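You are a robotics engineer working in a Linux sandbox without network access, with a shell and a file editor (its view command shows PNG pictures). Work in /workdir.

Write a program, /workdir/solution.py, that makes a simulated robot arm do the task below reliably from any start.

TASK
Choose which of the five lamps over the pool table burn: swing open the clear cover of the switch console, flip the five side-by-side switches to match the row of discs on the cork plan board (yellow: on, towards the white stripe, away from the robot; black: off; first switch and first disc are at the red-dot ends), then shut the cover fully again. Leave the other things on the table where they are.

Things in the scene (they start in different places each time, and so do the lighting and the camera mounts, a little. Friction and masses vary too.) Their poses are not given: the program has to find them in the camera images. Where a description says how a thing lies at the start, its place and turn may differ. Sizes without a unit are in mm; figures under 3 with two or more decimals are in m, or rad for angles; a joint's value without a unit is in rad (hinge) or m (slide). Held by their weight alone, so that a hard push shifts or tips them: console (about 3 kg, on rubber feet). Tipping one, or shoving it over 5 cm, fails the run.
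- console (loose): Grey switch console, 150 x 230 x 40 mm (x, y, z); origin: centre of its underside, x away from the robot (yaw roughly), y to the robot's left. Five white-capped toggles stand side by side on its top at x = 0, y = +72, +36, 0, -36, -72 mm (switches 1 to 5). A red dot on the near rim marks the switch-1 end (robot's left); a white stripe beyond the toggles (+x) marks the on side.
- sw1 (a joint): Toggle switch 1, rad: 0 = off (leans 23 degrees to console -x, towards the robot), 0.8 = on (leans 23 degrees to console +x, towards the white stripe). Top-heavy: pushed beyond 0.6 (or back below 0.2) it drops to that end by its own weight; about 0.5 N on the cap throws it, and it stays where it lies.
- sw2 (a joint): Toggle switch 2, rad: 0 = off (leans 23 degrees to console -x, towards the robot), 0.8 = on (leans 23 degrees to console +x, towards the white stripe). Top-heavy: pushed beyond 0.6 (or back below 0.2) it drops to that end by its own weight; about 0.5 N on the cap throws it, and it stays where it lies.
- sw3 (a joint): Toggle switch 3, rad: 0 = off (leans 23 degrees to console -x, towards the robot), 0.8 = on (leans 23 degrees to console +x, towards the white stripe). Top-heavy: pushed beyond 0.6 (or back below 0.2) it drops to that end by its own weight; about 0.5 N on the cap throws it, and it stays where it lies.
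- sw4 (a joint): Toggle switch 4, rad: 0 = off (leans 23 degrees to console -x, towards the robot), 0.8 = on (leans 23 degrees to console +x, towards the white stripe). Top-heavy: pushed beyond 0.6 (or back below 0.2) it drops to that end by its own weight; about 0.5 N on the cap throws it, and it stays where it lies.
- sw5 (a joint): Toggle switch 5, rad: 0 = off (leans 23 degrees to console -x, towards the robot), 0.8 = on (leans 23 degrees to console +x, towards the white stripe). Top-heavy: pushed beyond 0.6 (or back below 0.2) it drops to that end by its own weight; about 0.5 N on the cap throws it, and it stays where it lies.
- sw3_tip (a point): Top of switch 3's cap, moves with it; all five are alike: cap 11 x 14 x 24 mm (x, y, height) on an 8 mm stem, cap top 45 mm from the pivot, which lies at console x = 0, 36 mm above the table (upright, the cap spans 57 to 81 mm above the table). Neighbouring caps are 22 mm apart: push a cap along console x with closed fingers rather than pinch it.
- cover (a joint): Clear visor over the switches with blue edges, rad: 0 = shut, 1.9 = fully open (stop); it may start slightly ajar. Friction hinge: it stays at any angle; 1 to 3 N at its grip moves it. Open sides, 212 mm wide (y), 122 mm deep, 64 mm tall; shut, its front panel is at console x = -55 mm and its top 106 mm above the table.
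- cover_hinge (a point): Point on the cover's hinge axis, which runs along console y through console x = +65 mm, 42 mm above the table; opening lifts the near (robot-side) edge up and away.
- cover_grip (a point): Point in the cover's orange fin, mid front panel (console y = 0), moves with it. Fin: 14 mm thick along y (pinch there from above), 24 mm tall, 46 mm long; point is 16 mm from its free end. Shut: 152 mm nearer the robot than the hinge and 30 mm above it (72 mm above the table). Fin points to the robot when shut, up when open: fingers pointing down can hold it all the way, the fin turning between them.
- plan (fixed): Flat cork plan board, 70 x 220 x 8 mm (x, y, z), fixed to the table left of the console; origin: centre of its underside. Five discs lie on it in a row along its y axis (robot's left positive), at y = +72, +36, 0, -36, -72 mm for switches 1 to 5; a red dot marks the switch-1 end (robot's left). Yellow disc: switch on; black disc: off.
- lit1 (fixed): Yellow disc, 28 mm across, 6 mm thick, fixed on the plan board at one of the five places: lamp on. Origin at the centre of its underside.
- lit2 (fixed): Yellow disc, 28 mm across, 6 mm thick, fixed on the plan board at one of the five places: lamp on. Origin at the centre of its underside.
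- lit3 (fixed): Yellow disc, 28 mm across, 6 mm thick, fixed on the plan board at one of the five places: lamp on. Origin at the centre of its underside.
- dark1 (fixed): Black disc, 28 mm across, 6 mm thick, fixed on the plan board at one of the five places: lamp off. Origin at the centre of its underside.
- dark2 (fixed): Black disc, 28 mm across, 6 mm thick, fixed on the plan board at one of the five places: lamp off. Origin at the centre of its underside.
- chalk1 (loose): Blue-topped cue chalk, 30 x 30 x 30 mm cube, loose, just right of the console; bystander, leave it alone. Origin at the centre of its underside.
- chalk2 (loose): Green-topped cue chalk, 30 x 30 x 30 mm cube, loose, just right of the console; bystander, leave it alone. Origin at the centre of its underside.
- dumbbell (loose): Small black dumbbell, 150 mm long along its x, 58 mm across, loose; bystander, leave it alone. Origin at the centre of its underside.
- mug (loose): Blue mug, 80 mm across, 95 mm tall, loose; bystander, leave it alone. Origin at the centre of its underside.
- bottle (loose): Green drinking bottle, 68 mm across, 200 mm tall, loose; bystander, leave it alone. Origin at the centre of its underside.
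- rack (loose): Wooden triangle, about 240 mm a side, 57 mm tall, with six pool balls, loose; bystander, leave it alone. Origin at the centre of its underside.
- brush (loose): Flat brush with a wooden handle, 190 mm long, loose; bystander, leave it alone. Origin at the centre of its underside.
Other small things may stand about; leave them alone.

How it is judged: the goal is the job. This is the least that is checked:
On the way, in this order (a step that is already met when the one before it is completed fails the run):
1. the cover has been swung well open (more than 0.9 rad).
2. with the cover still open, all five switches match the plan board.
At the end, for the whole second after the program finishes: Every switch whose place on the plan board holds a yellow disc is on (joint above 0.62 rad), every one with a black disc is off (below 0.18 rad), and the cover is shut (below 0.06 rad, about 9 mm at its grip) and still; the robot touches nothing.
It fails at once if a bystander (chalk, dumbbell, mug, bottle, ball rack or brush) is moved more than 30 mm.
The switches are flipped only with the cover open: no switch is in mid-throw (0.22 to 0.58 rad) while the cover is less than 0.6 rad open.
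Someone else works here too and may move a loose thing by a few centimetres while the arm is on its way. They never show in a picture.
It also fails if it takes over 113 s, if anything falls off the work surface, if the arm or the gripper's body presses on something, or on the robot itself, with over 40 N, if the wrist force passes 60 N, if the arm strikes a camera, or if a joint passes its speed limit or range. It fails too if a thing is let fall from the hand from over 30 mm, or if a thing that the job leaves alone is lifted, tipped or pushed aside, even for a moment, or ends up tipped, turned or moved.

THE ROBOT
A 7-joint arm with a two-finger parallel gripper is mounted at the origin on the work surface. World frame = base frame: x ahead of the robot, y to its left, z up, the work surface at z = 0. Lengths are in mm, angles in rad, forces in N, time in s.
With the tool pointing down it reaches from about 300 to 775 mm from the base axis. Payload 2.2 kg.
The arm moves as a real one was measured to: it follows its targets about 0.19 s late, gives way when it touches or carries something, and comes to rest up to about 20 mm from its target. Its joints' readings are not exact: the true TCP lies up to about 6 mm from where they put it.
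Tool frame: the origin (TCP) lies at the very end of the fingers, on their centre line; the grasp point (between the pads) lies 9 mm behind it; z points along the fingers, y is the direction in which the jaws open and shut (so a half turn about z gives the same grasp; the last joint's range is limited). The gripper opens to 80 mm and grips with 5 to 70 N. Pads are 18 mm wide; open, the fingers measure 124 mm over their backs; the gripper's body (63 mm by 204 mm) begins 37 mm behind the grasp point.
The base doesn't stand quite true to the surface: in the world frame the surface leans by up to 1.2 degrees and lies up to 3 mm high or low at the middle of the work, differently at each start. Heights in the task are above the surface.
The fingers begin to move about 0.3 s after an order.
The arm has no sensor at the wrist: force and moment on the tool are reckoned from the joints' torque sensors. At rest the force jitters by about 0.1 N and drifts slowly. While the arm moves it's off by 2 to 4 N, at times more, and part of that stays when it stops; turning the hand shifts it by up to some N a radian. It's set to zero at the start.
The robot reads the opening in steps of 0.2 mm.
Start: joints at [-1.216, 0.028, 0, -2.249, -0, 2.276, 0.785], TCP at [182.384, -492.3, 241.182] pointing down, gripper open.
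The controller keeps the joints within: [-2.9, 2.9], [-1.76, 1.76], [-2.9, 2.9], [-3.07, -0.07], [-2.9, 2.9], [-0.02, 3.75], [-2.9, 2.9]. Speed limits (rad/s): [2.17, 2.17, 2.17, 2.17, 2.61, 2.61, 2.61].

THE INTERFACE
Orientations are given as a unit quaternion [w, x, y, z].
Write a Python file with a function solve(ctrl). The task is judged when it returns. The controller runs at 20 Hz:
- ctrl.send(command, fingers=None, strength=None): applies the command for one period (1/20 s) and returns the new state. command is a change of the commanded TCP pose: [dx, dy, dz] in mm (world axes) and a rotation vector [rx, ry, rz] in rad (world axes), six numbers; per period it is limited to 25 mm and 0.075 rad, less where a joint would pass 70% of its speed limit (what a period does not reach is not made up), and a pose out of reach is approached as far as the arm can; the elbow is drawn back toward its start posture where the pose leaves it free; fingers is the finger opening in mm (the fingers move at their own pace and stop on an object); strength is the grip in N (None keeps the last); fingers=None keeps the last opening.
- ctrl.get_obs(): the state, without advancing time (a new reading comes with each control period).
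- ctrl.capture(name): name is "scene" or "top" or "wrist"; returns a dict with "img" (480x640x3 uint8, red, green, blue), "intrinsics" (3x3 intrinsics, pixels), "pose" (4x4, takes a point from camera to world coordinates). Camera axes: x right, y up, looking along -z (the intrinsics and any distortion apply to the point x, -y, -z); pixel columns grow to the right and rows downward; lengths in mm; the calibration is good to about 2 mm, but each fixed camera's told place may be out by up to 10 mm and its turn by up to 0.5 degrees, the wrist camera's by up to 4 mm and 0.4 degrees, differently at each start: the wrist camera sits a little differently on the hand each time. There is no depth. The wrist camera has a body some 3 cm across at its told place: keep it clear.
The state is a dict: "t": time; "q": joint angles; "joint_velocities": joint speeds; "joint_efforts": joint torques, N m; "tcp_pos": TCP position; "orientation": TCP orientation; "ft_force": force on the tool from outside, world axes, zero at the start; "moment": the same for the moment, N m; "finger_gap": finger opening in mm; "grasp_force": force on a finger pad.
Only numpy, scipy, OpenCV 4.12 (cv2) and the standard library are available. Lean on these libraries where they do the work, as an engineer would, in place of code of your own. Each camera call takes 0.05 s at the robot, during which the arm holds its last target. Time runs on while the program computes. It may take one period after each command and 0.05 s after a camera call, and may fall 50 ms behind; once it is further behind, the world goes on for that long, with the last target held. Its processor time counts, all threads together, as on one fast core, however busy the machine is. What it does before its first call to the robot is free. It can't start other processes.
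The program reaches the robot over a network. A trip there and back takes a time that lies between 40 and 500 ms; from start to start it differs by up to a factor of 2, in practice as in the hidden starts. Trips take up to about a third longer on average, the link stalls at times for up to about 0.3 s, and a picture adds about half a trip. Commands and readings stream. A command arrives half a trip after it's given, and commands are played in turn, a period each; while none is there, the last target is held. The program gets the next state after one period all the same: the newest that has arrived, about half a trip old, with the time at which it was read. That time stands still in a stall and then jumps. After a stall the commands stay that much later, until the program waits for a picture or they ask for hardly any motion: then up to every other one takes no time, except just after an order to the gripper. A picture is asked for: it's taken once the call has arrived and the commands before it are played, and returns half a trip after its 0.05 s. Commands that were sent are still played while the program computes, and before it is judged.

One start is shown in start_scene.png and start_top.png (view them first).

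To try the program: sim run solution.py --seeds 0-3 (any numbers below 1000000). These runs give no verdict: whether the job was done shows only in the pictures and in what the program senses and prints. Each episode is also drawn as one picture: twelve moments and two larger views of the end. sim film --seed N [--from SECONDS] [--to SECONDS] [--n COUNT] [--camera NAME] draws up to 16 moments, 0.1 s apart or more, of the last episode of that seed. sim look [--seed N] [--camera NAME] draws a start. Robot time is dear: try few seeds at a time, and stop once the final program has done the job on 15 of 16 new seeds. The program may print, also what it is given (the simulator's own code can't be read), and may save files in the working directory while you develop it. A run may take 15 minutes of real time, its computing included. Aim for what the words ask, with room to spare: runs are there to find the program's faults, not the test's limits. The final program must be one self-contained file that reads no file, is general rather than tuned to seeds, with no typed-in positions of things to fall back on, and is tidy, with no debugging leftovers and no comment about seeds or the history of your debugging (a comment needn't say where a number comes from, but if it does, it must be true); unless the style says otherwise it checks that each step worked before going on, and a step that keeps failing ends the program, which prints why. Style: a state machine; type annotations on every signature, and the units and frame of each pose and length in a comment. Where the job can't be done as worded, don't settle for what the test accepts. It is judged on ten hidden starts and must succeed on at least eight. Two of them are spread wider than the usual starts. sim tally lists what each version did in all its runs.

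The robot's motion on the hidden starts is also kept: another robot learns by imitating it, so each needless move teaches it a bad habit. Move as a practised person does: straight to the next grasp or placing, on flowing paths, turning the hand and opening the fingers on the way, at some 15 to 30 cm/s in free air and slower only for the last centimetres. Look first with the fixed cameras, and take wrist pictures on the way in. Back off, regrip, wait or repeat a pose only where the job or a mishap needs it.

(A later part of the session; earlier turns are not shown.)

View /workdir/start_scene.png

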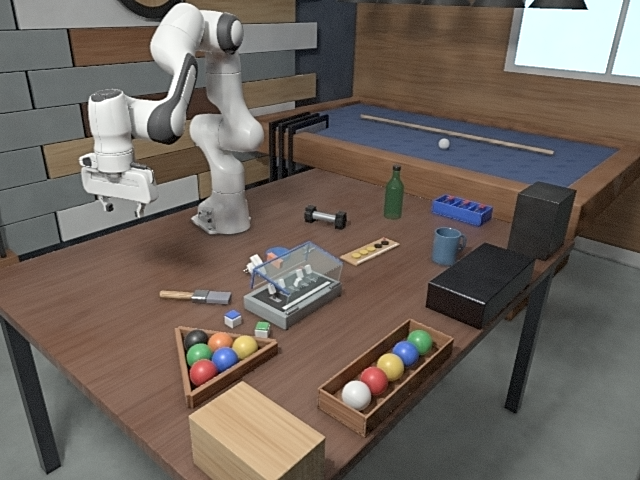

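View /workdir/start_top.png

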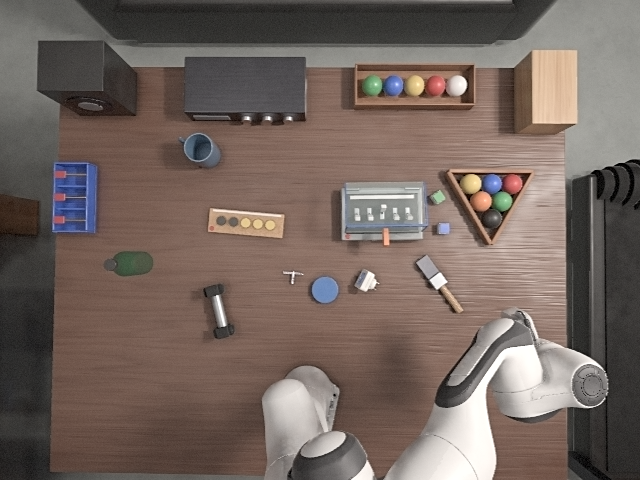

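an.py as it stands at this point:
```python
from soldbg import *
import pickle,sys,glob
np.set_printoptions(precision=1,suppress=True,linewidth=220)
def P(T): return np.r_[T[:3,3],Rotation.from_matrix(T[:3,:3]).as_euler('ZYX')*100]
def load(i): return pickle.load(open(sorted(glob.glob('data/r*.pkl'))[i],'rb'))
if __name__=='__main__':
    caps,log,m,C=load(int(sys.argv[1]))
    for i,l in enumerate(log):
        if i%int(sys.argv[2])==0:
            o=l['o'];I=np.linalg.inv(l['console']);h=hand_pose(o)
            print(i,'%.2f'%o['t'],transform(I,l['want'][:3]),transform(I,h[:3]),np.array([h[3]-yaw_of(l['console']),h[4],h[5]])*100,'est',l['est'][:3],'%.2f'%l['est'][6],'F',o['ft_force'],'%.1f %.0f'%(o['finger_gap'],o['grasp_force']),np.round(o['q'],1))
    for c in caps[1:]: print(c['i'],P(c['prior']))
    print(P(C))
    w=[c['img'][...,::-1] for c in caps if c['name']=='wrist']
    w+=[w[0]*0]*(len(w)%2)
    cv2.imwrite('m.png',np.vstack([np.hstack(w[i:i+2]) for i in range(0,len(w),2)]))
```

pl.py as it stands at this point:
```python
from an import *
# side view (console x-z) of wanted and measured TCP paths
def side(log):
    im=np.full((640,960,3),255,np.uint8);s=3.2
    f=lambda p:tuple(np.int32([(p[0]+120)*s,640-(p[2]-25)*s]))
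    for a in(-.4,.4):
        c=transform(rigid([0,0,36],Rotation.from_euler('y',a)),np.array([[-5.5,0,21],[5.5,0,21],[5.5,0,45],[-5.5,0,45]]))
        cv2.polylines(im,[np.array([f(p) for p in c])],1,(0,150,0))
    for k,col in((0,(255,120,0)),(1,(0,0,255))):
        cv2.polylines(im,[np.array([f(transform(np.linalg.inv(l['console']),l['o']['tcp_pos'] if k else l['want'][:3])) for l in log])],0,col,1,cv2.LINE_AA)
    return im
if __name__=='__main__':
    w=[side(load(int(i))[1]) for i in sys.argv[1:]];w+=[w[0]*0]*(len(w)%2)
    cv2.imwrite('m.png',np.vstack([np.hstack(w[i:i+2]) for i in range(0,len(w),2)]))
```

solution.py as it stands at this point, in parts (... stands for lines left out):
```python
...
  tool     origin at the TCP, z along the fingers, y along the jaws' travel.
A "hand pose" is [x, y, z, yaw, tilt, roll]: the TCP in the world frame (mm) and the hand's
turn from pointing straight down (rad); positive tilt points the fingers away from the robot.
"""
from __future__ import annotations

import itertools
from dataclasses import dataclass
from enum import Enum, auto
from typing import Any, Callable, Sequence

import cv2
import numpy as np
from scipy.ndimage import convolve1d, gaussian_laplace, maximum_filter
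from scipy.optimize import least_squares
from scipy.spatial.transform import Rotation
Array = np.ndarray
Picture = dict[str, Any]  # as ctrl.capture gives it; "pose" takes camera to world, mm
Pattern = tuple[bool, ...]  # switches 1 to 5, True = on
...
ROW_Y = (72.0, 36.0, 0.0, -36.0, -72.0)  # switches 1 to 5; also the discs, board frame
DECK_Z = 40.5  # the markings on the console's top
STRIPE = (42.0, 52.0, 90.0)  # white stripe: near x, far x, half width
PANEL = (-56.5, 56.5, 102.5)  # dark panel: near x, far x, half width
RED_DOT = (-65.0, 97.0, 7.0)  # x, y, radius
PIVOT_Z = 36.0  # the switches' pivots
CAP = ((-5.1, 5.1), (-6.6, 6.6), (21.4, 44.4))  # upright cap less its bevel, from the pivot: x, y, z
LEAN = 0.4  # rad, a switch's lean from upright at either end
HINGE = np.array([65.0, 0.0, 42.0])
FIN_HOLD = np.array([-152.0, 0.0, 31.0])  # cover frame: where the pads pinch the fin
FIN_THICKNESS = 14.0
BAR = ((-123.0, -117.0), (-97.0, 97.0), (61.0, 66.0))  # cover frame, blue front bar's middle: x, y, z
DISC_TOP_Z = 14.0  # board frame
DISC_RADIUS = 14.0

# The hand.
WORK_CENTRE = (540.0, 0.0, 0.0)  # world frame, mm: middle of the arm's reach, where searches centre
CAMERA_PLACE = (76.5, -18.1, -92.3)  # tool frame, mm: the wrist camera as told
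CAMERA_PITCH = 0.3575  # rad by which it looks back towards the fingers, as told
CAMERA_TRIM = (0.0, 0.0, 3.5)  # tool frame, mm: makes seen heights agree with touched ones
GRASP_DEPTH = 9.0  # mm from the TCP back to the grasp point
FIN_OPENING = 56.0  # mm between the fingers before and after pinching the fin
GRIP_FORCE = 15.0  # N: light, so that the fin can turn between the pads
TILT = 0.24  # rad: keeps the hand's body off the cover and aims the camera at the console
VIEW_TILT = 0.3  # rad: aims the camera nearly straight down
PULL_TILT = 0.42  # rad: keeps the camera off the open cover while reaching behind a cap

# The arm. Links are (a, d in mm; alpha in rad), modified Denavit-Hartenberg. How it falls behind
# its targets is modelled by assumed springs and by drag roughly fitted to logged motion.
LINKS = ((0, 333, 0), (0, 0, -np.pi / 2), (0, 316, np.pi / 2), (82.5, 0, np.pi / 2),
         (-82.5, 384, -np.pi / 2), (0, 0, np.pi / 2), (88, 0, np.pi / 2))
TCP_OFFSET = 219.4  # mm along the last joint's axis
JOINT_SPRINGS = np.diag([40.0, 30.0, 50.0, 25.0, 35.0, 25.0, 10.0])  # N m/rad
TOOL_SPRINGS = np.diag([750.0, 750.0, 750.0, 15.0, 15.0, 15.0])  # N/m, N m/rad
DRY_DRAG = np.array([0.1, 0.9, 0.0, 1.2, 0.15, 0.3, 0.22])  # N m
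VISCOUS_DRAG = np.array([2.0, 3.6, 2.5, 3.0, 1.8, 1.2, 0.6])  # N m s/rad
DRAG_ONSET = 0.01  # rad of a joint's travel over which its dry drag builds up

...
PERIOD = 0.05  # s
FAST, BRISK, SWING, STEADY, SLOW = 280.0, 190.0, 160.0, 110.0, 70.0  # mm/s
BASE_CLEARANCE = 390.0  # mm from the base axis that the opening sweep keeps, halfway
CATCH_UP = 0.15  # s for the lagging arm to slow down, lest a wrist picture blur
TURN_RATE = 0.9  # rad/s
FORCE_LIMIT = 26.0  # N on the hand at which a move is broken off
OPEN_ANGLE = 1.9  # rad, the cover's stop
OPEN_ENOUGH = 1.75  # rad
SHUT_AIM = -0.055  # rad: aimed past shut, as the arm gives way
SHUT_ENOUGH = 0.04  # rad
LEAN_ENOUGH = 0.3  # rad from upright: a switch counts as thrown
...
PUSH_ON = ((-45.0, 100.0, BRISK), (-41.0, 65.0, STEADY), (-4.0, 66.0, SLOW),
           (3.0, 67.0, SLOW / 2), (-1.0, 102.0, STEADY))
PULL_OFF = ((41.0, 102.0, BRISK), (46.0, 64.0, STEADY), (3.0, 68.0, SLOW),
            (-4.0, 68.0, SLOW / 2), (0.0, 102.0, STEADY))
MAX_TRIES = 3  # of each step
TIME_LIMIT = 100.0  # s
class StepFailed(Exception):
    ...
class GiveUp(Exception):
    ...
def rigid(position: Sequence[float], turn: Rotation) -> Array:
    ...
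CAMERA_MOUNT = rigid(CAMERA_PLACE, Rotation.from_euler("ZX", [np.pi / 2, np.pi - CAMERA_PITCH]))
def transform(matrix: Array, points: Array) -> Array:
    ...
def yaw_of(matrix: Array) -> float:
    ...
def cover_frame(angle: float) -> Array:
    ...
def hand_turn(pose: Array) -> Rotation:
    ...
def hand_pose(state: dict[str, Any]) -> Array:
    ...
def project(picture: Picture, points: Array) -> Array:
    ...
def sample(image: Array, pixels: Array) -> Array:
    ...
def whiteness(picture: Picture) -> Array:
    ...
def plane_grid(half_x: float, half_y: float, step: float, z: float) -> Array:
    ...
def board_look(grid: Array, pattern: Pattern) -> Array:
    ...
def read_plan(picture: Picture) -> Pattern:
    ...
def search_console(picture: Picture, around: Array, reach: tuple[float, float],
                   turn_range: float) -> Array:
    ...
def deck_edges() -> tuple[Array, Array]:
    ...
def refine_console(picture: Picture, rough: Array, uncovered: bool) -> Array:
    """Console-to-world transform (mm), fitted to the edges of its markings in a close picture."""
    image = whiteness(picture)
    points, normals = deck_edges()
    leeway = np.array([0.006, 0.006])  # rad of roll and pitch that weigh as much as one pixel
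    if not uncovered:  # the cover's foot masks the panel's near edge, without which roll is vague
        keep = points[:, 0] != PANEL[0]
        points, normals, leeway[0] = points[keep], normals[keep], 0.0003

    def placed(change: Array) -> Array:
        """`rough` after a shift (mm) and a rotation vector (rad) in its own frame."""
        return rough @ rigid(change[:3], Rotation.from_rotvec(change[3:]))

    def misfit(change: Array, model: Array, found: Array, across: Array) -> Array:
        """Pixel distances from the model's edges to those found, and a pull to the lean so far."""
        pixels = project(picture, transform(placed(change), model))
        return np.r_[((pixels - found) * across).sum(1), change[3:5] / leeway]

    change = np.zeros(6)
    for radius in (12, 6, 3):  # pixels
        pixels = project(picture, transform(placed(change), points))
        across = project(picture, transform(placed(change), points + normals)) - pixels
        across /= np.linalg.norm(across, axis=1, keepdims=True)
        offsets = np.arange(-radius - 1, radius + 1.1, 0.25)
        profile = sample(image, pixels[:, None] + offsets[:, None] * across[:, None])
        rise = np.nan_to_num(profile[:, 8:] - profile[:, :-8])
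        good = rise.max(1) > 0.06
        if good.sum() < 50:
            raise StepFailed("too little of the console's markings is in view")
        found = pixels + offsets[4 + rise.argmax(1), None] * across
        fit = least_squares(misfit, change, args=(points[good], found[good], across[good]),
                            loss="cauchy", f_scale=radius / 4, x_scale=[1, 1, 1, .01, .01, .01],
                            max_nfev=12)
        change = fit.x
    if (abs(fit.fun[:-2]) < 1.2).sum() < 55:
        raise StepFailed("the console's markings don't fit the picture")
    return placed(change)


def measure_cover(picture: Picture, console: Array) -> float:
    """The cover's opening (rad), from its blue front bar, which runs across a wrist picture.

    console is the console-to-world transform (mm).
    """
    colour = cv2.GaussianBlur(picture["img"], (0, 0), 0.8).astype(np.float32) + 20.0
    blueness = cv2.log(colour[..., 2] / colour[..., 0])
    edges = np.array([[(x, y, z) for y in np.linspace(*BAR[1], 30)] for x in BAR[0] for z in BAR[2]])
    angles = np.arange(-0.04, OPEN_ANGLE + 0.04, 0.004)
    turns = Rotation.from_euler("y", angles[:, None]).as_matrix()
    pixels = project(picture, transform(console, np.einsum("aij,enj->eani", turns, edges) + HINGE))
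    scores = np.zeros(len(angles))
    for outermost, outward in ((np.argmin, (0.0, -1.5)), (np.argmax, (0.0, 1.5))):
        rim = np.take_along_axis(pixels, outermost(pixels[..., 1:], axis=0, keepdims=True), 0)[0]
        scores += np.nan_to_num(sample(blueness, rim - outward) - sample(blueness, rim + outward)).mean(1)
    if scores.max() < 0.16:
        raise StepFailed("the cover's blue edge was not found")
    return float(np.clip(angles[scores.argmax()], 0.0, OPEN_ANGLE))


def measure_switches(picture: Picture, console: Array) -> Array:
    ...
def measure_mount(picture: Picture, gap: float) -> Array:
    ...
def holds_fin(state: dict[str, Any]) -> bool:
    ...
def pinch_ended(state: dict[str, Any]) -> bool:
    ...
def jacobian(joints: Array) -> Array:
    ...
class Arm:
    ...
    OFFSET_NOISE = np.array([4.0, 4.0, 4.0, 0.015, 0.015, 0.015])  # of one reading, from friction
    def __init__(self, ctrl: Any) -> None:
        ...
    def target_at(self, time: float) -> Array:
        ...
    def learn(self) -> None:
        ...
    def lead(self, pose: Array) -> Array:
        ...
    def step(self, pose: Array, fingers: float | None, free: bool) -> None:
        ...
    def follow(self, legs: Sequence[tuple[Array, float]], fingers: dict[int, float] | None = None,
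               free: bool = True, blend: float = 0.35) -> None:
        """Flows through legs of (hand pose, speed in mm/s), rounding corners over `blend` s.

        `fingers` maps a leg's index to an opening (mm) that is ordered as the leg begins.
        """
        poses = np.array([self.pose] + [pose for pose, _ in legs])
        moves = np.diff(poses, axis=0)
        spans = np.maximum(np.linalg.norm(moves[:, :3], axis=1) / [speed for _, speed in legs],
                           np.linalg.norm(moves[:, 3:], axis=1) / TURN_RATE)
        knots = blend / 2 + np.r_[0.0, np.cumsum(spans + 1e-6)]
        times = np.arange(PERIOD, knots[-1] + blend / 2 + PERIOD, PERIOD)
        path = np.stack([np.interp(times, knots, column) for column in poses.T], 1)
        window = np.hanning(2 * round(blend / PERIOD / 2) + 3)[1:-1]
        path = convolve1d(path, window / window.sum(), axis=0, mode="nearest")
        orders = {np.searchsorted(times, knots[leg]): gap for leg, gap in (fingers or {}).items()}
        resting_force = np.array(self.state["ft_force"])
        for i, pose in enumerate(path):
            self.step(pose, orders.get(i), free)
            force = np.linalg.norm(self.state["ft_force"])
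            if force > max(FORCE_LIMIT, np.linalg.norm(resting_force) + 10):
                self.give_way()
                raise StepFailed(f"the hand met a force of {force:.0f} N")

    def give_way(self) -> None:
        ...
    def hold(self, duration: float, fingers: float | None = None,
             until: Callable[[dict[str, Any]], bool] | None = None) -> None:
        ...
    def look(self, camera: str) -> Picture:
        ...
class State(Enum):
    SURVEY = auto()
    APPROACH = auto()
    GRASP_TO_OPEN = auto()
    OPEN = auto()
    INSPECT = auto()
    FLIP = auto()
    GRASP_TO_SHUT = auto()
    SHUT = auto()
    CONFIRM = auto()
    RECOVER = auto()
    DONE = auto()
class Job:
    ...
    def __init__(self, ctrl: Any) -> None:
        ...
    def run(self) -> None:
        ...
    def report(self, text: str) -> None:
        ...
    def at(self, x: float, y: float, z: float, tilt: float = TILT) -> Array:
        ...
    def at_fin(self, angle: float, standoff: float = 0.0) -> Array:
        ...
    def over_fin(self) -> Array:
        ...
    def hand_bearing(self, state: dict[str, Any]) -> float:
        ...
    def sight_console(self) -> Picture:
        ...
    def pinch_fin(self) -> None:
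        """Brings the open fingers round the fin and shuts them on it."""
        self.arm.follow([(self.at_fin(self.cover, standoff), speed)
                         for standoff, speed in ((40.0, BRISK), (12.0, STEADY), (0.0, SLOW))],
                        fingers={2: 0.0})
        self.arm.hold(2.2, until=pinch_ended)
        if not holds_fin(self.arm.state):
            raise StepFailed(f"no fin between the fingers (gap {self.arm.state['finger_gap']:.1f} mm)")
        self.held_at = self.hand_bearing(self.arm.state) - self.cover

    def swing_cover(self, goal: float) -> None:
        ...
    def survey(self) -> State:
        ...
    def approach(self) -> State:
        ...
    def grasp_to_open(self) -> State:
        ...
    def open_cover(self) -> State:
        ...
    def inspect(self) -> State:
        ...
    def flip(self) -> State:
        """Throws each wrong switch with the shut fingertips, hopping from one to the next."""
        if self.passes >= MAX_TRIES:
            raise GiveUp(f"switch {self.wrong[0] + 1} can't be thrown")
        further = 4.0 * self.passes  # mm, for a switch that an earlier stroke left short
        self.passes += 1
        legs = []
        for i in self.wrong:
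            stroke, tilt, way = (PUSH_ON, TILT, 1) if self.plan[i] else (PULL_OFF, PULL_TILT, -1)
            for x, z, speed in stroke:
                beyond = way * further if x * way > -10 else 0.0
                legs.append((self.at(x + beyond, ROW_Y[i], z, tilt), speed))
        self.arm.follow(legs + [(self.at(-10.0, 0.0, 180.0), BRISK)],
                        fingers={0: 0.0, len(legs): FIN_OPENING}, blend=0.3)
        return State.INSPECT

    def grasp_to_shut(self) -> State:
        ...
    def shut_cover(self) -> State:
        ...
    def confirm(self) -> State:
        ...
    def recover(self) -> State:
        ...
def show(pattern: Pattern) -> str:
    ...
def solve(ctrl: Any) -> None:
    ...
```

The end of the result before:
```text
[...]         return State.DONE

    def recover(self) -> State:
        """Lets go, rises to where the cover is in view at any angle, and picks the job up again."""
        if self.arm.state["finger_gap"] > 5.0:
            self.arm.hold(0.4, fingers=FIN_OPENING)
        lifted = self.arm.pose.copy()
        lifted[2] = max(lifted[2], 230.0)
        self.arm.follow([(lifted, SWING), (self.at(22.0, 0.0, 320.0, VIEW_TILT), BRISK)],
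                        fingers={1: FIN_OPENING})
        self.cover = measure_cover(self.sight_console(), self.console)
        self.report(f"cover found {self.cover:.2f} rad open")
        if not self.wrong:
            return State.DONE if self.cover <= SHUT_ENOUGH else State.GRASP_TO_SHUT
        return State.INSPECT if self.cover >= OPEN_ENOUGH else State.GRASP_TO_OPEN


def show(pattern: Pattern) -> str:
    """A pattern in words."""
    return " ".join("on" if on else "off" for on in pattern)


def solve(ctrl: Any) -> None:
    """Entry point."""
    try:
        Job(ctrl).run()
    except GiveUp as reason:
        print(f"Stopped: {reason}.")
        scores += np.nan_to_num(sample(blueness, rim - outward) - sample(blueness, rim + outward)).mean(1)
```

```bash
cd /workdir; python3 - <<'E'
s=open('solution.py').read()
def rep(a,b):
    global s
    assert a in s,a
    s=s.replace(a,b)
rep("from dataclasses import dataclass\n","")
rep("fingers={2: 0.0})","fingers={0: FIN_OPENING, 2: 0.0})")
rep('''            for x, z, speed in stroke:
                beyond = way * further if x * way > -10 else 0.0
                legs.append((self.at(x + beyond, ROW_Y[i], z, tilt), speed))''','''            for (x, z, speed), beyond in zip(stroke, (0.0, 0.0, further, further, further)):
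                legs.append((self.at(x + way * beyond, ROW_Y[i], z, tilt), speed))''')
rep("        scores += np.nan_to_num(sample(blueness, rim - outward) - sample(blueness, rim + outward)).mean(1)",
"        contrast = sample(blueness, rim - outward) - sample(blueness, rim + outward)\n        scores += np.nan_to_num(contrast).mean(1)")
rep("WORK_CENTRE = (540.0, 0.0, 0.0)  # world frame, mm: middle of the arm's reach, where searches centre\n","")
rep("TCP_OFFSET =","WORK_CENTRE = (540.0, 0.0, 0.0)  # world frame, mm: middle of the arm's reach, where searches centre\nTCP_OFFSET =")
rep("resting_force = np.array(self.state[\"ft_force\"])","limit = max(FORCE_LIMIT, np.linalg.norm(self.state[\"ft_force\"]) + 10)  # N")
rep("if force > max(FORCE_LIMIT, np.linalg.norm(resting_force) + 10):","if force > limit:")
rep('''fitted to the edges of its markings in a close picture."""''','''fitted to the edges of its markings in a close picture.

    rough is a first console-to-world transform (mm); uncovered says that the cover stands open.
    """''')
rep('''        legs = []
        for i in self.wrong:''','''        legs = []  # hand poses and speeds, mm/s
        for i in self.wrong:''')
open('solution.py','w').write(s)
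E
sed -n 290,440p solution.py; (cat solution.py inj.py; echo "_once('approach',0,24)"; cat wrap.py) > devA.py; sim run devA.py --seeds 11
```

```text
        offsets = np.arange(-radius - 1, radius + 1.1, 0.25)
        profile = sample(image, pixels[:, None] + offsets[:, None] * across[:, None])
        rise = np.nan_to_num(profile[:, 8:] - profile[:, :-8])
        good = rise.max(1) > 0.06
        if good.sum() < 50:
            raise StepFailed("too little of the console's markings is in view")
        found = pixels + offsets[4 + rise.argmax(1), None] * across
        fit = least_squares(misfit, change, args=(points[good], found[good], across[good]),
                            loss="cauchy", f_scale=radius / 4, x_scale=[1, 1, 1, .01, .01, .01],
                            max_nfev=12)
        change = fit.x
    if (abs(fit.fun[:-2]) < 1.2).sum() < 55:
        raise StepFailed("the console's markings don't fit the picture")
    return placed(change)


def measure_cover(picture: Picture, console: Array) -> float:
    """The cover's opening (rad), from its blue front bar, which runs across a wrist picture.

    console is the console-to-world transform (mm).
    """
    colour = cv2.GaussianBlur(picture["img"], (0, 0), 0.8).astype(np.float32) + 20.0
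    blueness = cv2.log(colour[..., 2] / colour[..., 0])
    edges = np.array([[(x, y, z) for y in np.linspace(*BAR[1], 30)] for x in BAR[0] for z in BAR[2]])
    angles = np.arange(-0.04, OPEN_ANGLE + 0.04, 0.004)
    turns = Rotation.from_euler("y", angles[:, None]).as_matrix()
    pixels = project(picture, transform(console, np.einsum("aij,enj->eani", turns, edges) + HINGE))
    scores = np.zeros(len(angles))
    for outermost, outward in ((np.argmin, (0.0, -1.5)), (np.argmax, (0.0, 1.5))):
        rim = np.take_along_axis(pixels, outermost(pixels[..., 1:], axis=0, keepdims=True), 0)[0]
        contrast = sample(blueness, rim - outward) - sample(blueness, rim + outward)
        scores += np.nan_to_num(contrast).mean(1)
    if scores.max() < 0.16:
        raise StepFailed("the cover's blue edge was not found")
    return float(np.clip(angles[scores.argmax()], 0.0, OPEN_ANGLE))


def measure_switches(picture: Picture, console: Array) -> Array:
    """Each switch's lean (rad from upright, + = on): where its white cap's outline stands out.

    console is the console-to-world transform (mm).
    """
    image = whiteness(picture)
    cap = np.array(list(itertools.product(*CAP)))
    leans = np.linspace(-LEAN - 0.04, LEAN + 0.04, 45)
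    leaning = np.einsum("aij,nj->ani", Rotation.from_euler("y", leans[:, None]).as_matrix(), cap)
    found = []
    for number, y in enumerate(ROW_Y, 1):
        scores = []
        for corners in project(picture, transform(console, leaning + [0.0, y, PIVOT_Z])):
            outline = cv2.convexHull(corners.astype(np.float32))[:, 0]
            sides = np.roll(outline, -1, 0) - outline
            lengths = np.linalg.norm(sides, axis=1)
            outward = sides[:, ::-1] * [1, -1] / lengths[:, None]
            rim = outline + np.linspace(0.15, 0.85, 5)[:, None, None] * sides
            inside, outside = sample(image, np.array([rim - 2.0 * outward, rim + 2.0 * outward]))
            contrast = np.clip(np.nan_to_num(inside - outside), -0.3, 0.3).mean(0)
            scores.append(np.average(contrast, weights=np.sqrt(lengths)))
        if max(scores) < 0.08:
            raise StepFailed(f"the cap of switch {number} was not found")
        found.append(leans[np.argmax(scores)])
    return np.array(found)


def measure_mount(picture: Picture, gap: float) -> Array:
    """The wrist camera's shift from its told place (tool frame, mm), from where the pads appear.

    gap is the finger opening (mm).
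    """
    brightest = picture["img"].max(2).astype(np.float32)
    image = cv2.log(cv2.GaussianBlur(brightest, (0, 0), 0.8) + 20.0)
    dark, light = [], []  # tool frame, mm: just inside and just outside the black pads' outline
    for side in (-1.0, 1.0):
        for start, end, out in (((8.5, 2.0, -4.0), (8.5, 8.0, -4.0), (0, 0, 0.5)),
                                ((8.5, 9.2, -6.0), (8.5, 9.2, -16.0), (0, 0.3, 0)),
                                ((7.0, 7.9, -18.3), (2.0, 7.9, -18.3), (0, 0.3, 0))):
            line = np.linspace(start, end, 4) + [0, gap / 2, 0]
            dark.append((line - out) * [1, side, 1])
            light.append((line + out) * [1, side, 1])
    outline = np.array([np.vstack(dark), np.vstack(light)])
    in_tool = {**picture, "pose": CAMERA_MOUNT}
    shift = np.zeros(3)
    for half, count in ((4.8, 17), (0.6, 7)):
        steps = np.linspace(-half, half, count)
        shifts = shift + np.array(list(itertools.product(steps, repeat=3)))
        seen = sample(image, project(in_tool, outline - shifts[:, None, None]))
        scores = np.clip(np.nan_to_num(seen[:, 1] - seen[:, 0]), -0.3, 0.3).mean(1)
        shift = shifts[(scores - 0.0005 * (shifts ** 2).sum(1)).argmax()]
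    return shift if scores.max() > 0.1 else np.zeros(3)


# ------------------------------------------------------------------------------ motion

def holds_fin(state: dict[str, Any]) -> bool:
    """Whether the fingers press on something as thick as the fin."""
    return abs(state["finger_gap"] - FIN_THICKNESS) < 3.5 and state["grasp_force"] > 3.0


def pinch_ended(state: dict[str, Any]) -> bool:
    """Whether the closing fingers have met the fin, or each other."""
    return holds_fin(state) or state["finger_gap"] < 5.0


def jacobian(joints: Array) -> Array:
    """6x7 matrix from joint speeds (rad/s) to the TCP's twist (world frame; m/s, rad/s)."""
    frame, axes, origins = np.eye(4), [], []
    for (length, offset, twist), angle in zip(LINKS, joints):
        turn = Rotation.from_euler("XZ", [twist, angle])
        frame = frame @ rigid([length, -np.sin(twist) * offset, np.cos(twist) * offset], turn)
        axes.append(frame[:3, 2])
        origins.append(frame[:3, 3])
    tcp = origins[-1] + TCP_OFFSET * axes[-1]
    return np.c_[np.cross(axes, (tcp - origins) / 1000), axes].T


class Arm:
    """Streams smooth paths, leading against joint drag and trimming out any steady offset.

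    A Kalman filter compares each reading with the target of one delay earlier; its state is
    the offset (as a hand pose: mm, rad) and the delay (s).
    """

    OFFSET_NOISE = np.array([4.0, 4.0, 4.0, 0.015, 0.015, 0.015])  # of one reading, from friction

    def __init__(self, ctrl: Any) -> None:
        self.ctrl = ctrl
        self.state: dict[str, Any] = ctrl.get_obs()
        self.last_grip = self.state  # the newest state in which the fin was held
        self.pose = hand_pose(self.state)  # the hand pose that is wanted now
        self.clock = float(self.state["t"])
        self.times = [self.clock]  # when each of the targets was sent
        self.targets = [self.pose.copy()]  # hand poses
        self.sent = (self.pose[:3], hand_turn(self.pose))  # target plus lead: world frame, mm
        self.drag_side = np.zeros(7)  # -1 to 1: the way each joint last moved
        self.estimate = np.r_[np.zeros(6), 0.45]
        self.covariance = np.diag(np.r_[0.2 * self.OFFSET_NOISE, 0.2] ** 2)

    def target_at(self, time: float) -> Array:
        """The hand pose that was the target at a time (s)."""
        times, targets = self.times[-60:], np.array(self.targets[-60:])
        return np.array([np.interp(time, times, column) for column in targets.T])

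    def learn(self) -> None:
        """Updates the offset and the delay from the newest reading."""
        then = self.state["t"] - self.estimate[6]
        velocity = (self.target_at(then + PERIOD) - self.target_at(then - PERIOD)) / (2 * PERIOD)
        surprise = hand_pose(self.state) - self.target_at(then) - self.estimate[:6]
        slope = np.c_[np.eye(6), -velocity]
        self.covariance += np.diag(np.r_[0.03 * self.OFFSET_NOISE, 0.012] ** 2)
        noise = np.diag(self.OFFSET_NOISE ** 2) + np.outer(velocity, velocity) * 0.03 ** 2
        gain = self.covariance @ slope.T @ np.linalg.inv(slope @ self.covariance @ slope.T + noise)
seed 11: ran (29.72 s, 0.21 s of it while the program computed)
  peaks (forces smoothed over 0.04 s; joint_speed as a share of its limit): {'wrist_N': 25.52, 'joint_speed': 0.56}
  printed:
      0.2 s  plan off on on off on
      3.3 s  cover found 0.06 rad open
      9.3 s  cover opened to 1.90 rad
     10.0 s  switch angles -0.02 0.04 0.82 0.00 0.00
     15.1 s  switch angles -0.02 0.82 0.80 0.00 0.82
     20.2 s  SHUT failed: the fin slipped from the fingers
     22.9 s  cover found 0.05 rad open
     28.3 s  cover seen at 0.008 rad
     28.3 s  done: the switches match the plan and the cover is shut
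    mount [ 2.4 -0.8 -1.2] delay 0.4312074337950885
    data/r1799224575427520969.pkl
seed 11 drawn, picture: /workdir/pics/film_20_11.png
1 run
```

```bash
cd /workdir; python3 an.py -1 3 | awk 'NR>22 && NR<58 || NR>88 && NR<128 || /^[0-9]+ \[/' | cut -c1-170; python3 pl.py -1
```

View /workdir/m.png

```text
66 4.11 [-90.9  -2.3 119.5] [-72.4 -19.8 189.4] [-1.7 28.   0.5] est [-1.5 -0.6 -0.7] 0.40 F [-0.2 -0.2  2.3] 56.0 0 [-0.5  0.1  0.3 -2.5 -0.1  2.8  0.9]
69 4.25 [-90.   -0.1  99.7] [-74.3 -18.1 179.1] [-1.4 28.2 -0.1] est [-1.1 -0.7 -0.8] 0.46 F [ 0.5 -0.2  2.3] 56.0 0 [-0.5  0.1  0.3 -2.5 -0.1  2.8  0.9]
72 4.41 [-86.2  -0.   84.9] [-82.2 -12.6 155.1] [-1.1 27.2 -0.7] est [-0.9 -0.8 -0.9] 0.51 F [-0.1  0.3  1.8] 56.0 0 [-0.5  0.1  0.2 -2.5 -0.2  2.9  1. ]
75 4.57 [-83.6   0.   75.3] [-89.2  -5.5 126.2] [-0.6 25.4 -0.4] est [-0.9 -1.  -0.9] 0.53 F [ 0.7 -0.7  1.3] 56.0 0 [-0.4  0.2  0.2 -2.5 -0.2  2.9  1.1]
78 4.72 [-82.9   0.   72.8] [-93.8  -1.6 102.2] [-0.4 24.   0.1] est [-1.1 -1.1 -0.9] 0.54 F [1.6 0.1 1. ] 56.0 0 [-0.4  0.2  0.1 -2.5 -0.3  3.   1.1]
81 4.87 [-82.9   0.   72.7] [-91.1  -1.2  86.2] [-0.4 23.   0.3] est [-1.2 -1.1 -1. ] 0.54 F [ 0.9 -0.1  1.8] 56.0 0 [-0.3  0.3  0.1 -2.5 -0.3  3.   1.1]
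84 4.99 [-82.9   0.   72.7] [-86.3  -1.4  77.3] [-0.4 22.5  0.4] est [-1.2 -1.1 -1. ] 0.54 F [ 0.6 -0.1  0.9] 55.6 0 [-0.3  0.3  0.1 -2.5 -0.3  3.   1.1]
87 5.16 [-82.9   0.   72.7] [-84.3  -4.5  70.4] [-0.9 22.   0.1] est [-1.2 -1.1 -1. ] 0.54 F [-1.6 -3.4  1.8] 42.0 2 [-0.3  0.4  0.1 -2.5 -0.3  3.   1.1]
90 5.31 [-82.9   0.   72.7] [-84.2 -11.9  69.6] [-1.9 21.9 -0.3] est [-1.2 -1.1 -1. ] 0.54 F [-7.8 -4.3  2.9] 27.1 4 [-0.3  0.4  0.1 -2.5 -0.3  3.   1.1]
93 5.47 [-82.9   0.   72.7] [-84.5 -18.2  69.1] [-2.8 21.8 -0.8] est [-1.2 -1.1 -1. ] 0.54 F [-6.2 -5.7  2.2] 14.1 15 [-0.3  0.4  0.1 -2.5 -0.3  3.   1.1]
96 5.61 [-82.    0.   75.7] [-84.5 -17.6  69. ] [-2.5 21.8 -1. ] est [-1.2 -1.1 -1. ] 0.54 F [-4.  -7.5  2.5] 14.1 15 [-0.3  0.4  0.1 -2.5 -0.3  3.   1.1]
99 5.76 [-76.1   0.   91.7] [-84.5 -17.6  68.9] [-2.6 21.8 -1.1] est [-1.2 -1.1 -1. ] 0.54 F [-4.5 -7.4  2.8] 14.1 15 [-0.3  0.4  0.  -2.5 -0.3  3.   1.1]
102 5.90 [-65.5   0.  112.9] [-84.4 -17.6  68.9] [-2.6 21.7 -1.1] est [-1.2 -1.1 -1. ] 0.54 F [-6.5 -7.3  3.6] 14.1 15 [-0.3  0.4  0.  -2.5 -0.3  3.   1.1]
105 6.06 [-51.6  -0.  132.4] [-84.3 -17.6  69.1] [-2.4 21.7 -1. ] est [-1.2 -1.1 -1. ] 0.54 F [-5.8 -5.6  0.5] 14.1 15 [-0.3  0.4  0.  -2.5 -0.3  3.   1.1]
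108 6.21 [-34.9  -0.  149.5] [-82.9 -17.7  74.6] [-1.7 20.7 -1.2] est [-1.2 -1.1 -1. ] 0.54 F [-6.3 -6.  -1.6] 14.1 15 [-0.3  0.3  0.  -2.4 -0.2  3.   1. ]
111 6.36 [-15.8   0.  163.8] [-75.7 -16.5  91.7] [-1.2 19.7 -1.5] est [-1.2 -1.1 -1. ] 0.54 F [-6.6 -5.3 -1.4] 13.8 15 [-0.3  0.3  0.1 -2.4 -0.2  2.9  1. ]
114 6.51 [  5.3  -0.  175.1] [-62.1 -16.6 115.5] [-1.3 19.9 -1.8] est [-1.2 -1.1 -1. ] 0.54 F [-5.9 -5.  -0.7] 13.8 15 [-0.3  0.3  0.1 -2.4 -0.2  2.9  1. ]
117 6.63 [ 27.9  -0.  182.9] [-47.3 -17.2 134.5] [-1.2 20.6 -2. ] est [-1.2 -1.1 -1. ] 0.54 F [-6.3 -4.2 -0.9] 13.8 15 [-0.3  0.3  0.1 -2.3 -0.1  2.8  1. ]
120 6.82 [ 51.4  -0.  187.1] [-24.1 -18.2 156. ] [-1.2 21.2 -2.2] est [-1.2 -1.1 -1. ] 0.54 F [-1.3 -4.3 -5.4] 13.8 15 [-0.3  0.3  0.1 -2.3 -0.1  2.7  0.9]
123 6.95 [ 75.3  -0.  187.7] [ -6.7 -18.9 167.2] [-1.2 21.3 -2.3] est [-1.2 -1.1 -1. ] 0.54 F [-3.7 -5.1 -1.3] 13.8 15 [-0.3  0.3  0.1 -2.2 -0.1  2.7  0.9]
126 7.12 [ 98.5  -0.  184.8] [ 17.7 -19.9 178. ] [-1.3 21.2 -2.4] est [-1.2 -1.1 -1. ] 0.54 F [-4.8 -6.3 -0.4] 13.8 15 [-0.3  0.3  0.1 -2.1 -0.1  2.6  0.9]
129 7.26 [117.  -0. 180.] [ 40.1 -20.7 183.9] [-1.3 21.2 -2.4] est [-1.2 -1.1 -1. ] 0.54 F [-3.8 -6.5  1.4] 13.8 15 [-0.3  0.4  0.1 -2.  -0.1  2.6  0.9]
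132 7.39 [128.6   0.  175.6] [ 61.7 -21.6 186.3] [-1.4 21.3 -2.3] est [-1.2 -1.1 -1. ] 0.54 F [-4.7 -6.4  1.9] 13.8 15 [-0.3  0.4  0.1 -1.9 -0.1  2.5  0.9]
135 7.55 [135.8  -0.  172.3] [ 87.1 -22.5 185.3] [-1.4 21.5 -2.3] est [-1.2 -1.1 -1. ] 0.54 F [-4.8 -8.1  3.4] 13.8 15 [-0.3  0.5  0.1 -1.8 -0.1  2.5  0.9]
138 7.71 [140.7   0.  169.8] [109.4 -23.4 180.8] [-1.4 22.  -2.3] est [-1.2 -1.1 -1. ] 0.54 F [-4.2 -7.9  2.3] 13.8 15 [-0.3  0.5  0.1 -1.7 -0.1  2.5  0.9]
141 7.86 [144.6   0.  167.7] [124.4 -23.9 175.9] [-1.4 22.6 -2.3] est [-1.2 -1.1 -1. ] 0.54 F [-2.6 -6.7  0.7] 13.8 15 [-0.3  0.6  0.1 -1.7 -0.1  2.5  0.9]
144 8.02 [145.6  -0.  167.1] [134.1 -22.4 171.8] [-1.2 23.  -2.2] est [-1.2 -1.1 -1. ] 0.54 F [-4.3 -7.4  2.1] 13.8 15 [-0.3  0.6  0.1 -1.6 -0.1  2.5  0.9]
147 8.17 [145.6  -0.  167.1] [139.6 -20.9 169.2] [-1.  23.2 -2.2] est [-1.2 -1.1 -1. ] 0.54 F [-2.2 -7.9  2.5] 13.8 15 [-0.3  0.6  0.1 -1.6 -0.1  2.5  0.9]
150 8.31 [145.5  -0.  167.2] [143.5 -20.4 167.2] [-0.8 23.3 -2.2] est [-1.4 -1.8 -0.9] 0.53 F [-2.3 -8.5  2.3] 13.8 15 [-0.3  0.7  0.  -1.6 -0.1  2.5  0.9]
153 8.47 [139.7  -0.  170.9] [145.7 -20.4 166. ] [-0.8 23.5 -2.2] est [-2.  -3.6 -0.9] 0.53 F [-3.7 -7.8  1.9] 13.8 15 [-0.3  0.7  0.  -1.6 -0.1  2.5  0.9]
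156 8.61 [121.2  -0.  181.4] [145.9 -20.4 165.9] [-0.8 23.5 -2.2] est [-2.5 -5.3 -0.9] 0.53 F [-4.1 -7.6  1.5] 13.8 15 [-0.3  0.7  0.  -1.6 -0.1  2.5  0.9]
159 8.76 [ 90.4   0.  184.3] [145.9 -18.3 165.9] [-0.9 23.5 -1.9] est [-2.9 -6.7 -0.9] 0.53 F [-1.  -6.5 -0.1] 18.7 3 [-0.3  0.7  0.  -1.6 -0.1  2.5  0.9]
162 8.92 [ 49.9   0.  177.9] [145.2 -10.7 166.6] [-0.4 24.4 -1.3] est [-3.1 -7.6 -1.1] 0.56 F [ 2.3 -5.1 -0.3] 33.9 2 [-0.3  0.7  0.  -1.6 -0.1  2.5  0.9]
165 9.04 [  8.8  -0.  170.8] [137.6  -4.4 170.4] [ 0.1 25.9 -0.7] est [-3.1 -7.8 -1.1] 0.60 F [ 2.3 -2.9  0.5] 46.2 1 [-0.2  0.6  0.  -1.6 -0.1  2.5  0.9]
168 9.21 [-20.1  -0.  165.9] [112.6   1.1 179.2] [ 0.8 27.7 -0.3] est [-3.1 -7.6 -1.4] 0.60 F [ 2.7 -3.4  1. ] 55.6 1 [-0.2  0.5  0.  -1.8 -0.1  2.6  0.9]
264 14.53 [ -9.9  -1.1 178.8] [  1.5 -35.1 139.3] [-0.2 25.2  0.4] est [ 0.6 -2.8 -2.8] 0.42 F [ 0.9 -1.3  1.7] 13.0 0 [-0.3  0.3  0.  -2.2  0.   2.8  0.8]
267 14.65 [-10.   0. 180.] [ -1.2 -16.3 157.5] [-0.2 25.1  0.6] est [ 1.  -2.8 -2.8] 0.41 F [-0.4  1.1  2.1] 25.3 0 [-0.3  0.3  0.  -2.2 -0.   2.8  0.8]
270 15.11 [ -9.8   0.7 180.1] [ -8.1   4.  182.7] [-0.  25.1  0.8] est [ 1.1 -2.7 -2.7] 0.41 F [ 0.5 -0.1  1.1] 56.0 0 [-0.2  0.2  0.  -2.2 -0.   2.7  0.8]
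273 15.33 [ -1.5   0.6 180.7] [ -9.    3.2 181.7] [-0.2 24.9  0.7] est [ 1.2 -2.6 -2.6] 0.41 F [0.9 0.6 1.8] 56.0 0 [-0.2  0.2  0.  -2.2 -0.   2.7  0.8]
276 15.50 [ 23.2   0.5 182.4] [ -9.    3.2 181.7] [-0.2 24.9  0.7] est [ 1.3 -2.4 -2.5] 0.41 F [0.7 0.7 1.9] 56.0 0 [-0.2  0.2  0.  -2.2 -0.   2.7  0.8]
279 15.63 [ 51.7   0.3 184.4] [ -9.3   3.1 181.5] [-0.2 24.5  0.7] est [ 1.4 -2.2 -2.3] 0.41 F [0.6 0.9 1.5] 56.0 0 [-0.2  0.2  0.  -2.2 -0.   2.7  0.8]
282 15.79 [ 80.1   0.2 186.4] [  2.1   3.1 183.8] [-0.2 22.8  0.6] est [ 1.4 -2.  -2.2] 0.44 F [-1.2 -0.2  2.3] 56.0 0 [-0.2  0.3  0.  -2.2 -0.   2.7  0.8]
285 15.95 [106.4   0.  186.9] [ 29.6   2.9 187.4] [-0.5 22.2  0.6] est [ 1.4 -1.8 -1.8] 0.46 F [1.1 2.5 1.3] 56.0 0 [-0.2  0.3  0.  -2.1 -0.   2.6  0.8]
288 16.09 [124.1   0.  180.8] [ 56.9   2.6 188.3] [-0.7 22.   0.5] est [ 1.4 -1.6 -1.5] 0.46 F [1.6 1.  0.4] 56.0 0 [-0.2  0.4  0.  -2.  -0.   2.6  0.8]
291 16.25 [136.5  -0.  172.9] [ 86.8   2.3 188.5] [-1.  22.   0.5] est [ 1.5 -1.5 -1.3] 0.46 F [-0.  -0.1  1.2] 56.0 0 [-0.2  0.5  0.  -1.8 -0.   2.5  0.8]
294 16.37 [144.1  -0.  168.1] [106.2   2.1 187.2] [-1.1 22.5  0.5] est [ 1.5 -1.3 -1.3] 0.46 F [1.3 0.1 1.5] 56.0 0 [-0.2  0.5  0.  -1.7 -0.   2.5  0.8]
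297 16.52 [145.6  -0.  167.1] [124.    1.9 180.2] [-1.3 23.3  0.6] est [ 1.5 -1.2 -1.3] 0.47 F [-0.3 -1.7  1.4] 56.0 0 [-0.2  0.6  0.  -1.7 -0.   2.5  0.8]
300 16.69 [145.6  -0.  167.1] [137.6   1.8 169.6] [-1.4 23.7  0.6] est [ 1.5 -1.1 -1.3] 0.46 F [-0.6 -0.6  1.8] 56.0 0 [-0.2  0.6  0.  -1.6 -0.   2.5  0.8]
303 16.85 [145.6  -0.  167.1] [143.7   1.6 164. ] [-1.4 24.   0.6] est [ 1.5 -1.1 -1.3] 0.46 F [-0.3  1.2  0.5] 47.5 0 [-0.2  0.7  0.  -1.6 -0.   2.5  0.8]
306 17.00 [145.6  -0.  167.1] [145.2   1.4 163.8] [-1.3 24.1  0.5] est [ 1.5 -1.1 -1.3] 0.46 F [-0.4  1.3  0.8] 32.8 0 [-0.2  0.7  0.  -1.6 -0.   2.5  0.8]
309 17.15 [145.6  -0.  167.1] [145.9  -0.6 164.5] [-1.3 24.3  0.2] est [ 1.5 -1.1 -1.3] 0.46 F [-2.2 -4.8 -0.4] 17.9 2 [-0.2  0.7  0.  -1.6 -0.   2.5  0.8]
312 17.29 [145.6  -0.  167.1] [145.9  -3.2 164.4] [-1.3 24.3 -0.1] est [ 1.5 -1.1 -1.3] 0.46 F [-1.4 -2.1 -0.3] 11.3 15 [-0.2  0.7  0.  -1.6 -0.   2.5  0.8]
315 17.43 [142.9  -0.  168.5] [145.9  -3.2 164.4] [-1.3 24.3 -0.1] est [ 1.5 -1.1 -1.3] 0.46 F [-1.6 -2.2 -0.6] 11.3 15 [-0.2  0.7  0.  -1.6 -0.   2.5  0.8]
318 17.59 [127.5  -0.  175.7] [145.9  -3.3 164.4] [-1.3 24.3 -0.1] est [ 1.5 -1.1 -1.3] 0.46 F [-1.4 -2.2 -0.7] 11.3 15 [-0.2  0.7  0.  -1.6 -0.   2.5  0.8]
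321 17.71 [104.9  -0.  183.3] [145.6  -3.2 164.5] [-1.3 24.3 -0.1] est [ 1.5 -1.1 -1.3] 0.46 F [ 1.7 -2.7 -1.2] 11.3 15 [-0.2  0.7  0.  -1.6 -0.   2.5  0.8]
324 17.89 [ 81.4  -0.  187.3] [137.1  -3.1 168.9] [-1.2 26.4  0. ] est [ 1.5 -1.1 -1.3] 0.46 F [ 2.6 -2.5  0.2] 11.5 15 [-0.2  0.6  0.  -1.6 -0.   2.5  0.8]
327 18.03 [ 57.4  -0.  187.6] [118.4  -2.8 175.9] [-1.1 26.5  0.1] est [ 1.5 -1.1 -1.3] 0.46 F [ 2.8 -2.1 -1.5] 11.7 15 [-0.2  0.6  0.  -1.7 -0.   2.5  0.8]
330 18.19 [ 33.8  -0.  184.3] [ 92.8  -3.9 182.1] [-0.9 26.4 -0.1] est [ 1.5 -1.1 -1.3] 0.46 F [ 2.  -2.4 -0.3] 3.2 1 [-0.2  0.5  0.  -1.8 -0.   2.6  0.8]
333 18.35 [ 10.9  -0.  177.4] [ 67.1  -2.2 186.1] [-0.5 26.5 -0. ] est [ 1.5 -1.1 -1.3] 0.46 F [ 2.8 -1.  -0. ] 0.4 1 [-0.2  0.4  0.  -2.  -0.   2.6  0.8]
336 18.49 [-10.6  -0.  167. ] [ 43.8  -1.2 184.3] [-0.2 26.5  0. ] est [ 1.5 -1.1 -1.3] 0.46 F [2.6 0.1 2.1] 0.4 1 [-0.2  0.3  0.  -2.  -0.   2.7  0.8]
339 18.54 [-30.3  -0.  153.4] [ 35.8  -1.  182.6] [-0.2 26.5  0. ] est [ 1.5 -1.1 -1.3] 0.46 F [ 3.1 -1.6  0.4] 0.4 1 [-0.2  0.3  0.  -2.1 -0.   2.7  0.8]
342 18.78 [-47.7  -0.  136.9] [ -1.4  -0.1 168.3] [ 0.1 26.4  0.2] est [ 1.5 -1.1 -1.3] 0.46 F [ 1.3 -0.7  1.7] 0.4 1 [-0.2  0.3  0.  -2.2 -0.   2.8  0.8]
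345 18.94 [-62.3  -0.  118. ] [-17.9  -0.1 160. ] [ 0.3 26.1  0.1] est [ 1.5 -1.1 -1.3] 0.46 F [ 2.1 -0.1  1.4] 0.4 1 [-0.2  0.3  0.  -2.3 -0.   2.8  0.8]
348 19.07 [-73.3  -0.   98.3] [-29.5  -0.3 152. ] [ 0.4 26.3  0.1] est [ 1.5 -1.1 -1.3] 0.46 F [ 2.2 -0.7  0.9] 0.4 1 [-0.2  0.2  0.  -2.3 -0.   2.8  0.8]
351 19.24 [-79.8  -0.   82.5] [-48.5  -0.5 135.3] [ 0.4 26.2 -0. ] est [ 1.5 -1.1 -1.3] 0.46 F [2.9 1.5 2. ] 0.4 0 [-0.2  0.2 -0.  -2.4 -0.   2.9  0.8]
354 19.40 [-83.   -0.   72.1] [-65.5  -1.  117.5] [ 0.4 26.1 -0.1] est [ 1.5 -1.1 -1.3] 0.46 F [1.3 0.3 2.3] 0.4 0 [-0.2  0.3 -0.  -2.4 -0.   3.   0.9]
357 19.55 [-84.6  -0.   65.4] [-76.1  -1.   98.1] [ 0.4 25.6 -0.1] est [ 1.5 -1.1 -1.3] 0.46 F [ 0.4 -0.9  1.7] 0.4 0 [-0.2  0.3 -0.  -2.5 -0.   3.   0.9]
360 19.70 [-85.6  -0.   60.2] [-80.2  -0.8  86. ] [ 0.4 26.  -0. ] est [ 1.5 -1.1 -1.3] 0.46 F [-6.1  0.8 18.5] 0.4 9 [-0.2  0.3 -0.  -2.5 -0.   3.1  0.9]
363 19.85 [-86.2  -0.   56.5] [-80.2  -0.8  86.3] [ 0.4 26.7  0. ] est [ 1.5 -1.1 -1.3] 0.46 F [-2.7 -0.7 14.6] 0.4 7 [-0.2  0.3 -0.  -2.5 -0.   3.1  0.9]
366 19.99 [-86.3  -0.   55.9] [-80.3  -0.8  86.2] [ 0.4 27.2  0.1] est [ 1.5 -1.1 -1.3] 0.46 F [-2.9 -0.5 17.3] 0.4 8 [-0.2  0.3 -0.  -2.5 -0.   3.1  0.9]
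369 20.15 [-86.3  -0.   55.9] [-80.4  -0.7  86.1] [ 0.4 27.9  0.1] est [ 1.5 -1.1 -1.3] 0.46 F [-3.6 -0.  19.3] 0.4 9 [-0.2  0.3 -0.  -2.5 -0.   3.1  0.9]
372 20.29 [-86.3  -0.   56.8] [-80.4  -0.7  86.1] [ 0.4 28.1  0.1] est [ 2.2 -1.3  0.3] 0.52 F [-3.5  0.4 19.3] 0.4 10 [-0.2  0.3 -0.  -2.5 -0.   3.1  0.9]
375 20.40 [-86.   -0.3  68.8] [-80.4  -0.7  86.1] [ 0.4 28.1  0.1] est [ 2.9 -1.5  2.7] 0.57 F [-3.4  0.2 19. ] 0.4 10 [-0.2  0.3 -0.  -2.5 -0.   3.1  0.9]
378 20.59 [-85.4  -0.8  91.8] [-80.4  -1.   86.1] [ 0.4 28.1  0.1] est [ 3.3 -1.6  5. ] 0.59 F [-0.9 -3.3 14.8] 2.6 7 [-0.2  0.3 -0.  -2.5 -0.   3.1  0.9]
53 [ 573. -138.    0.  -28.    0.    0.]
174 [ 596.9 -119.9    2.3  -26.1   -2.2   -0. ]
269 [ 593.9 -139.5    2.2  -26.3   -2.6   -1.9]
417 [ 593.5 -140.6    2.1  -26.3   -2.6   -2.2]
517 [ 594.4 -144.5    2.4  -26.2   -4.1   -2.3]
```

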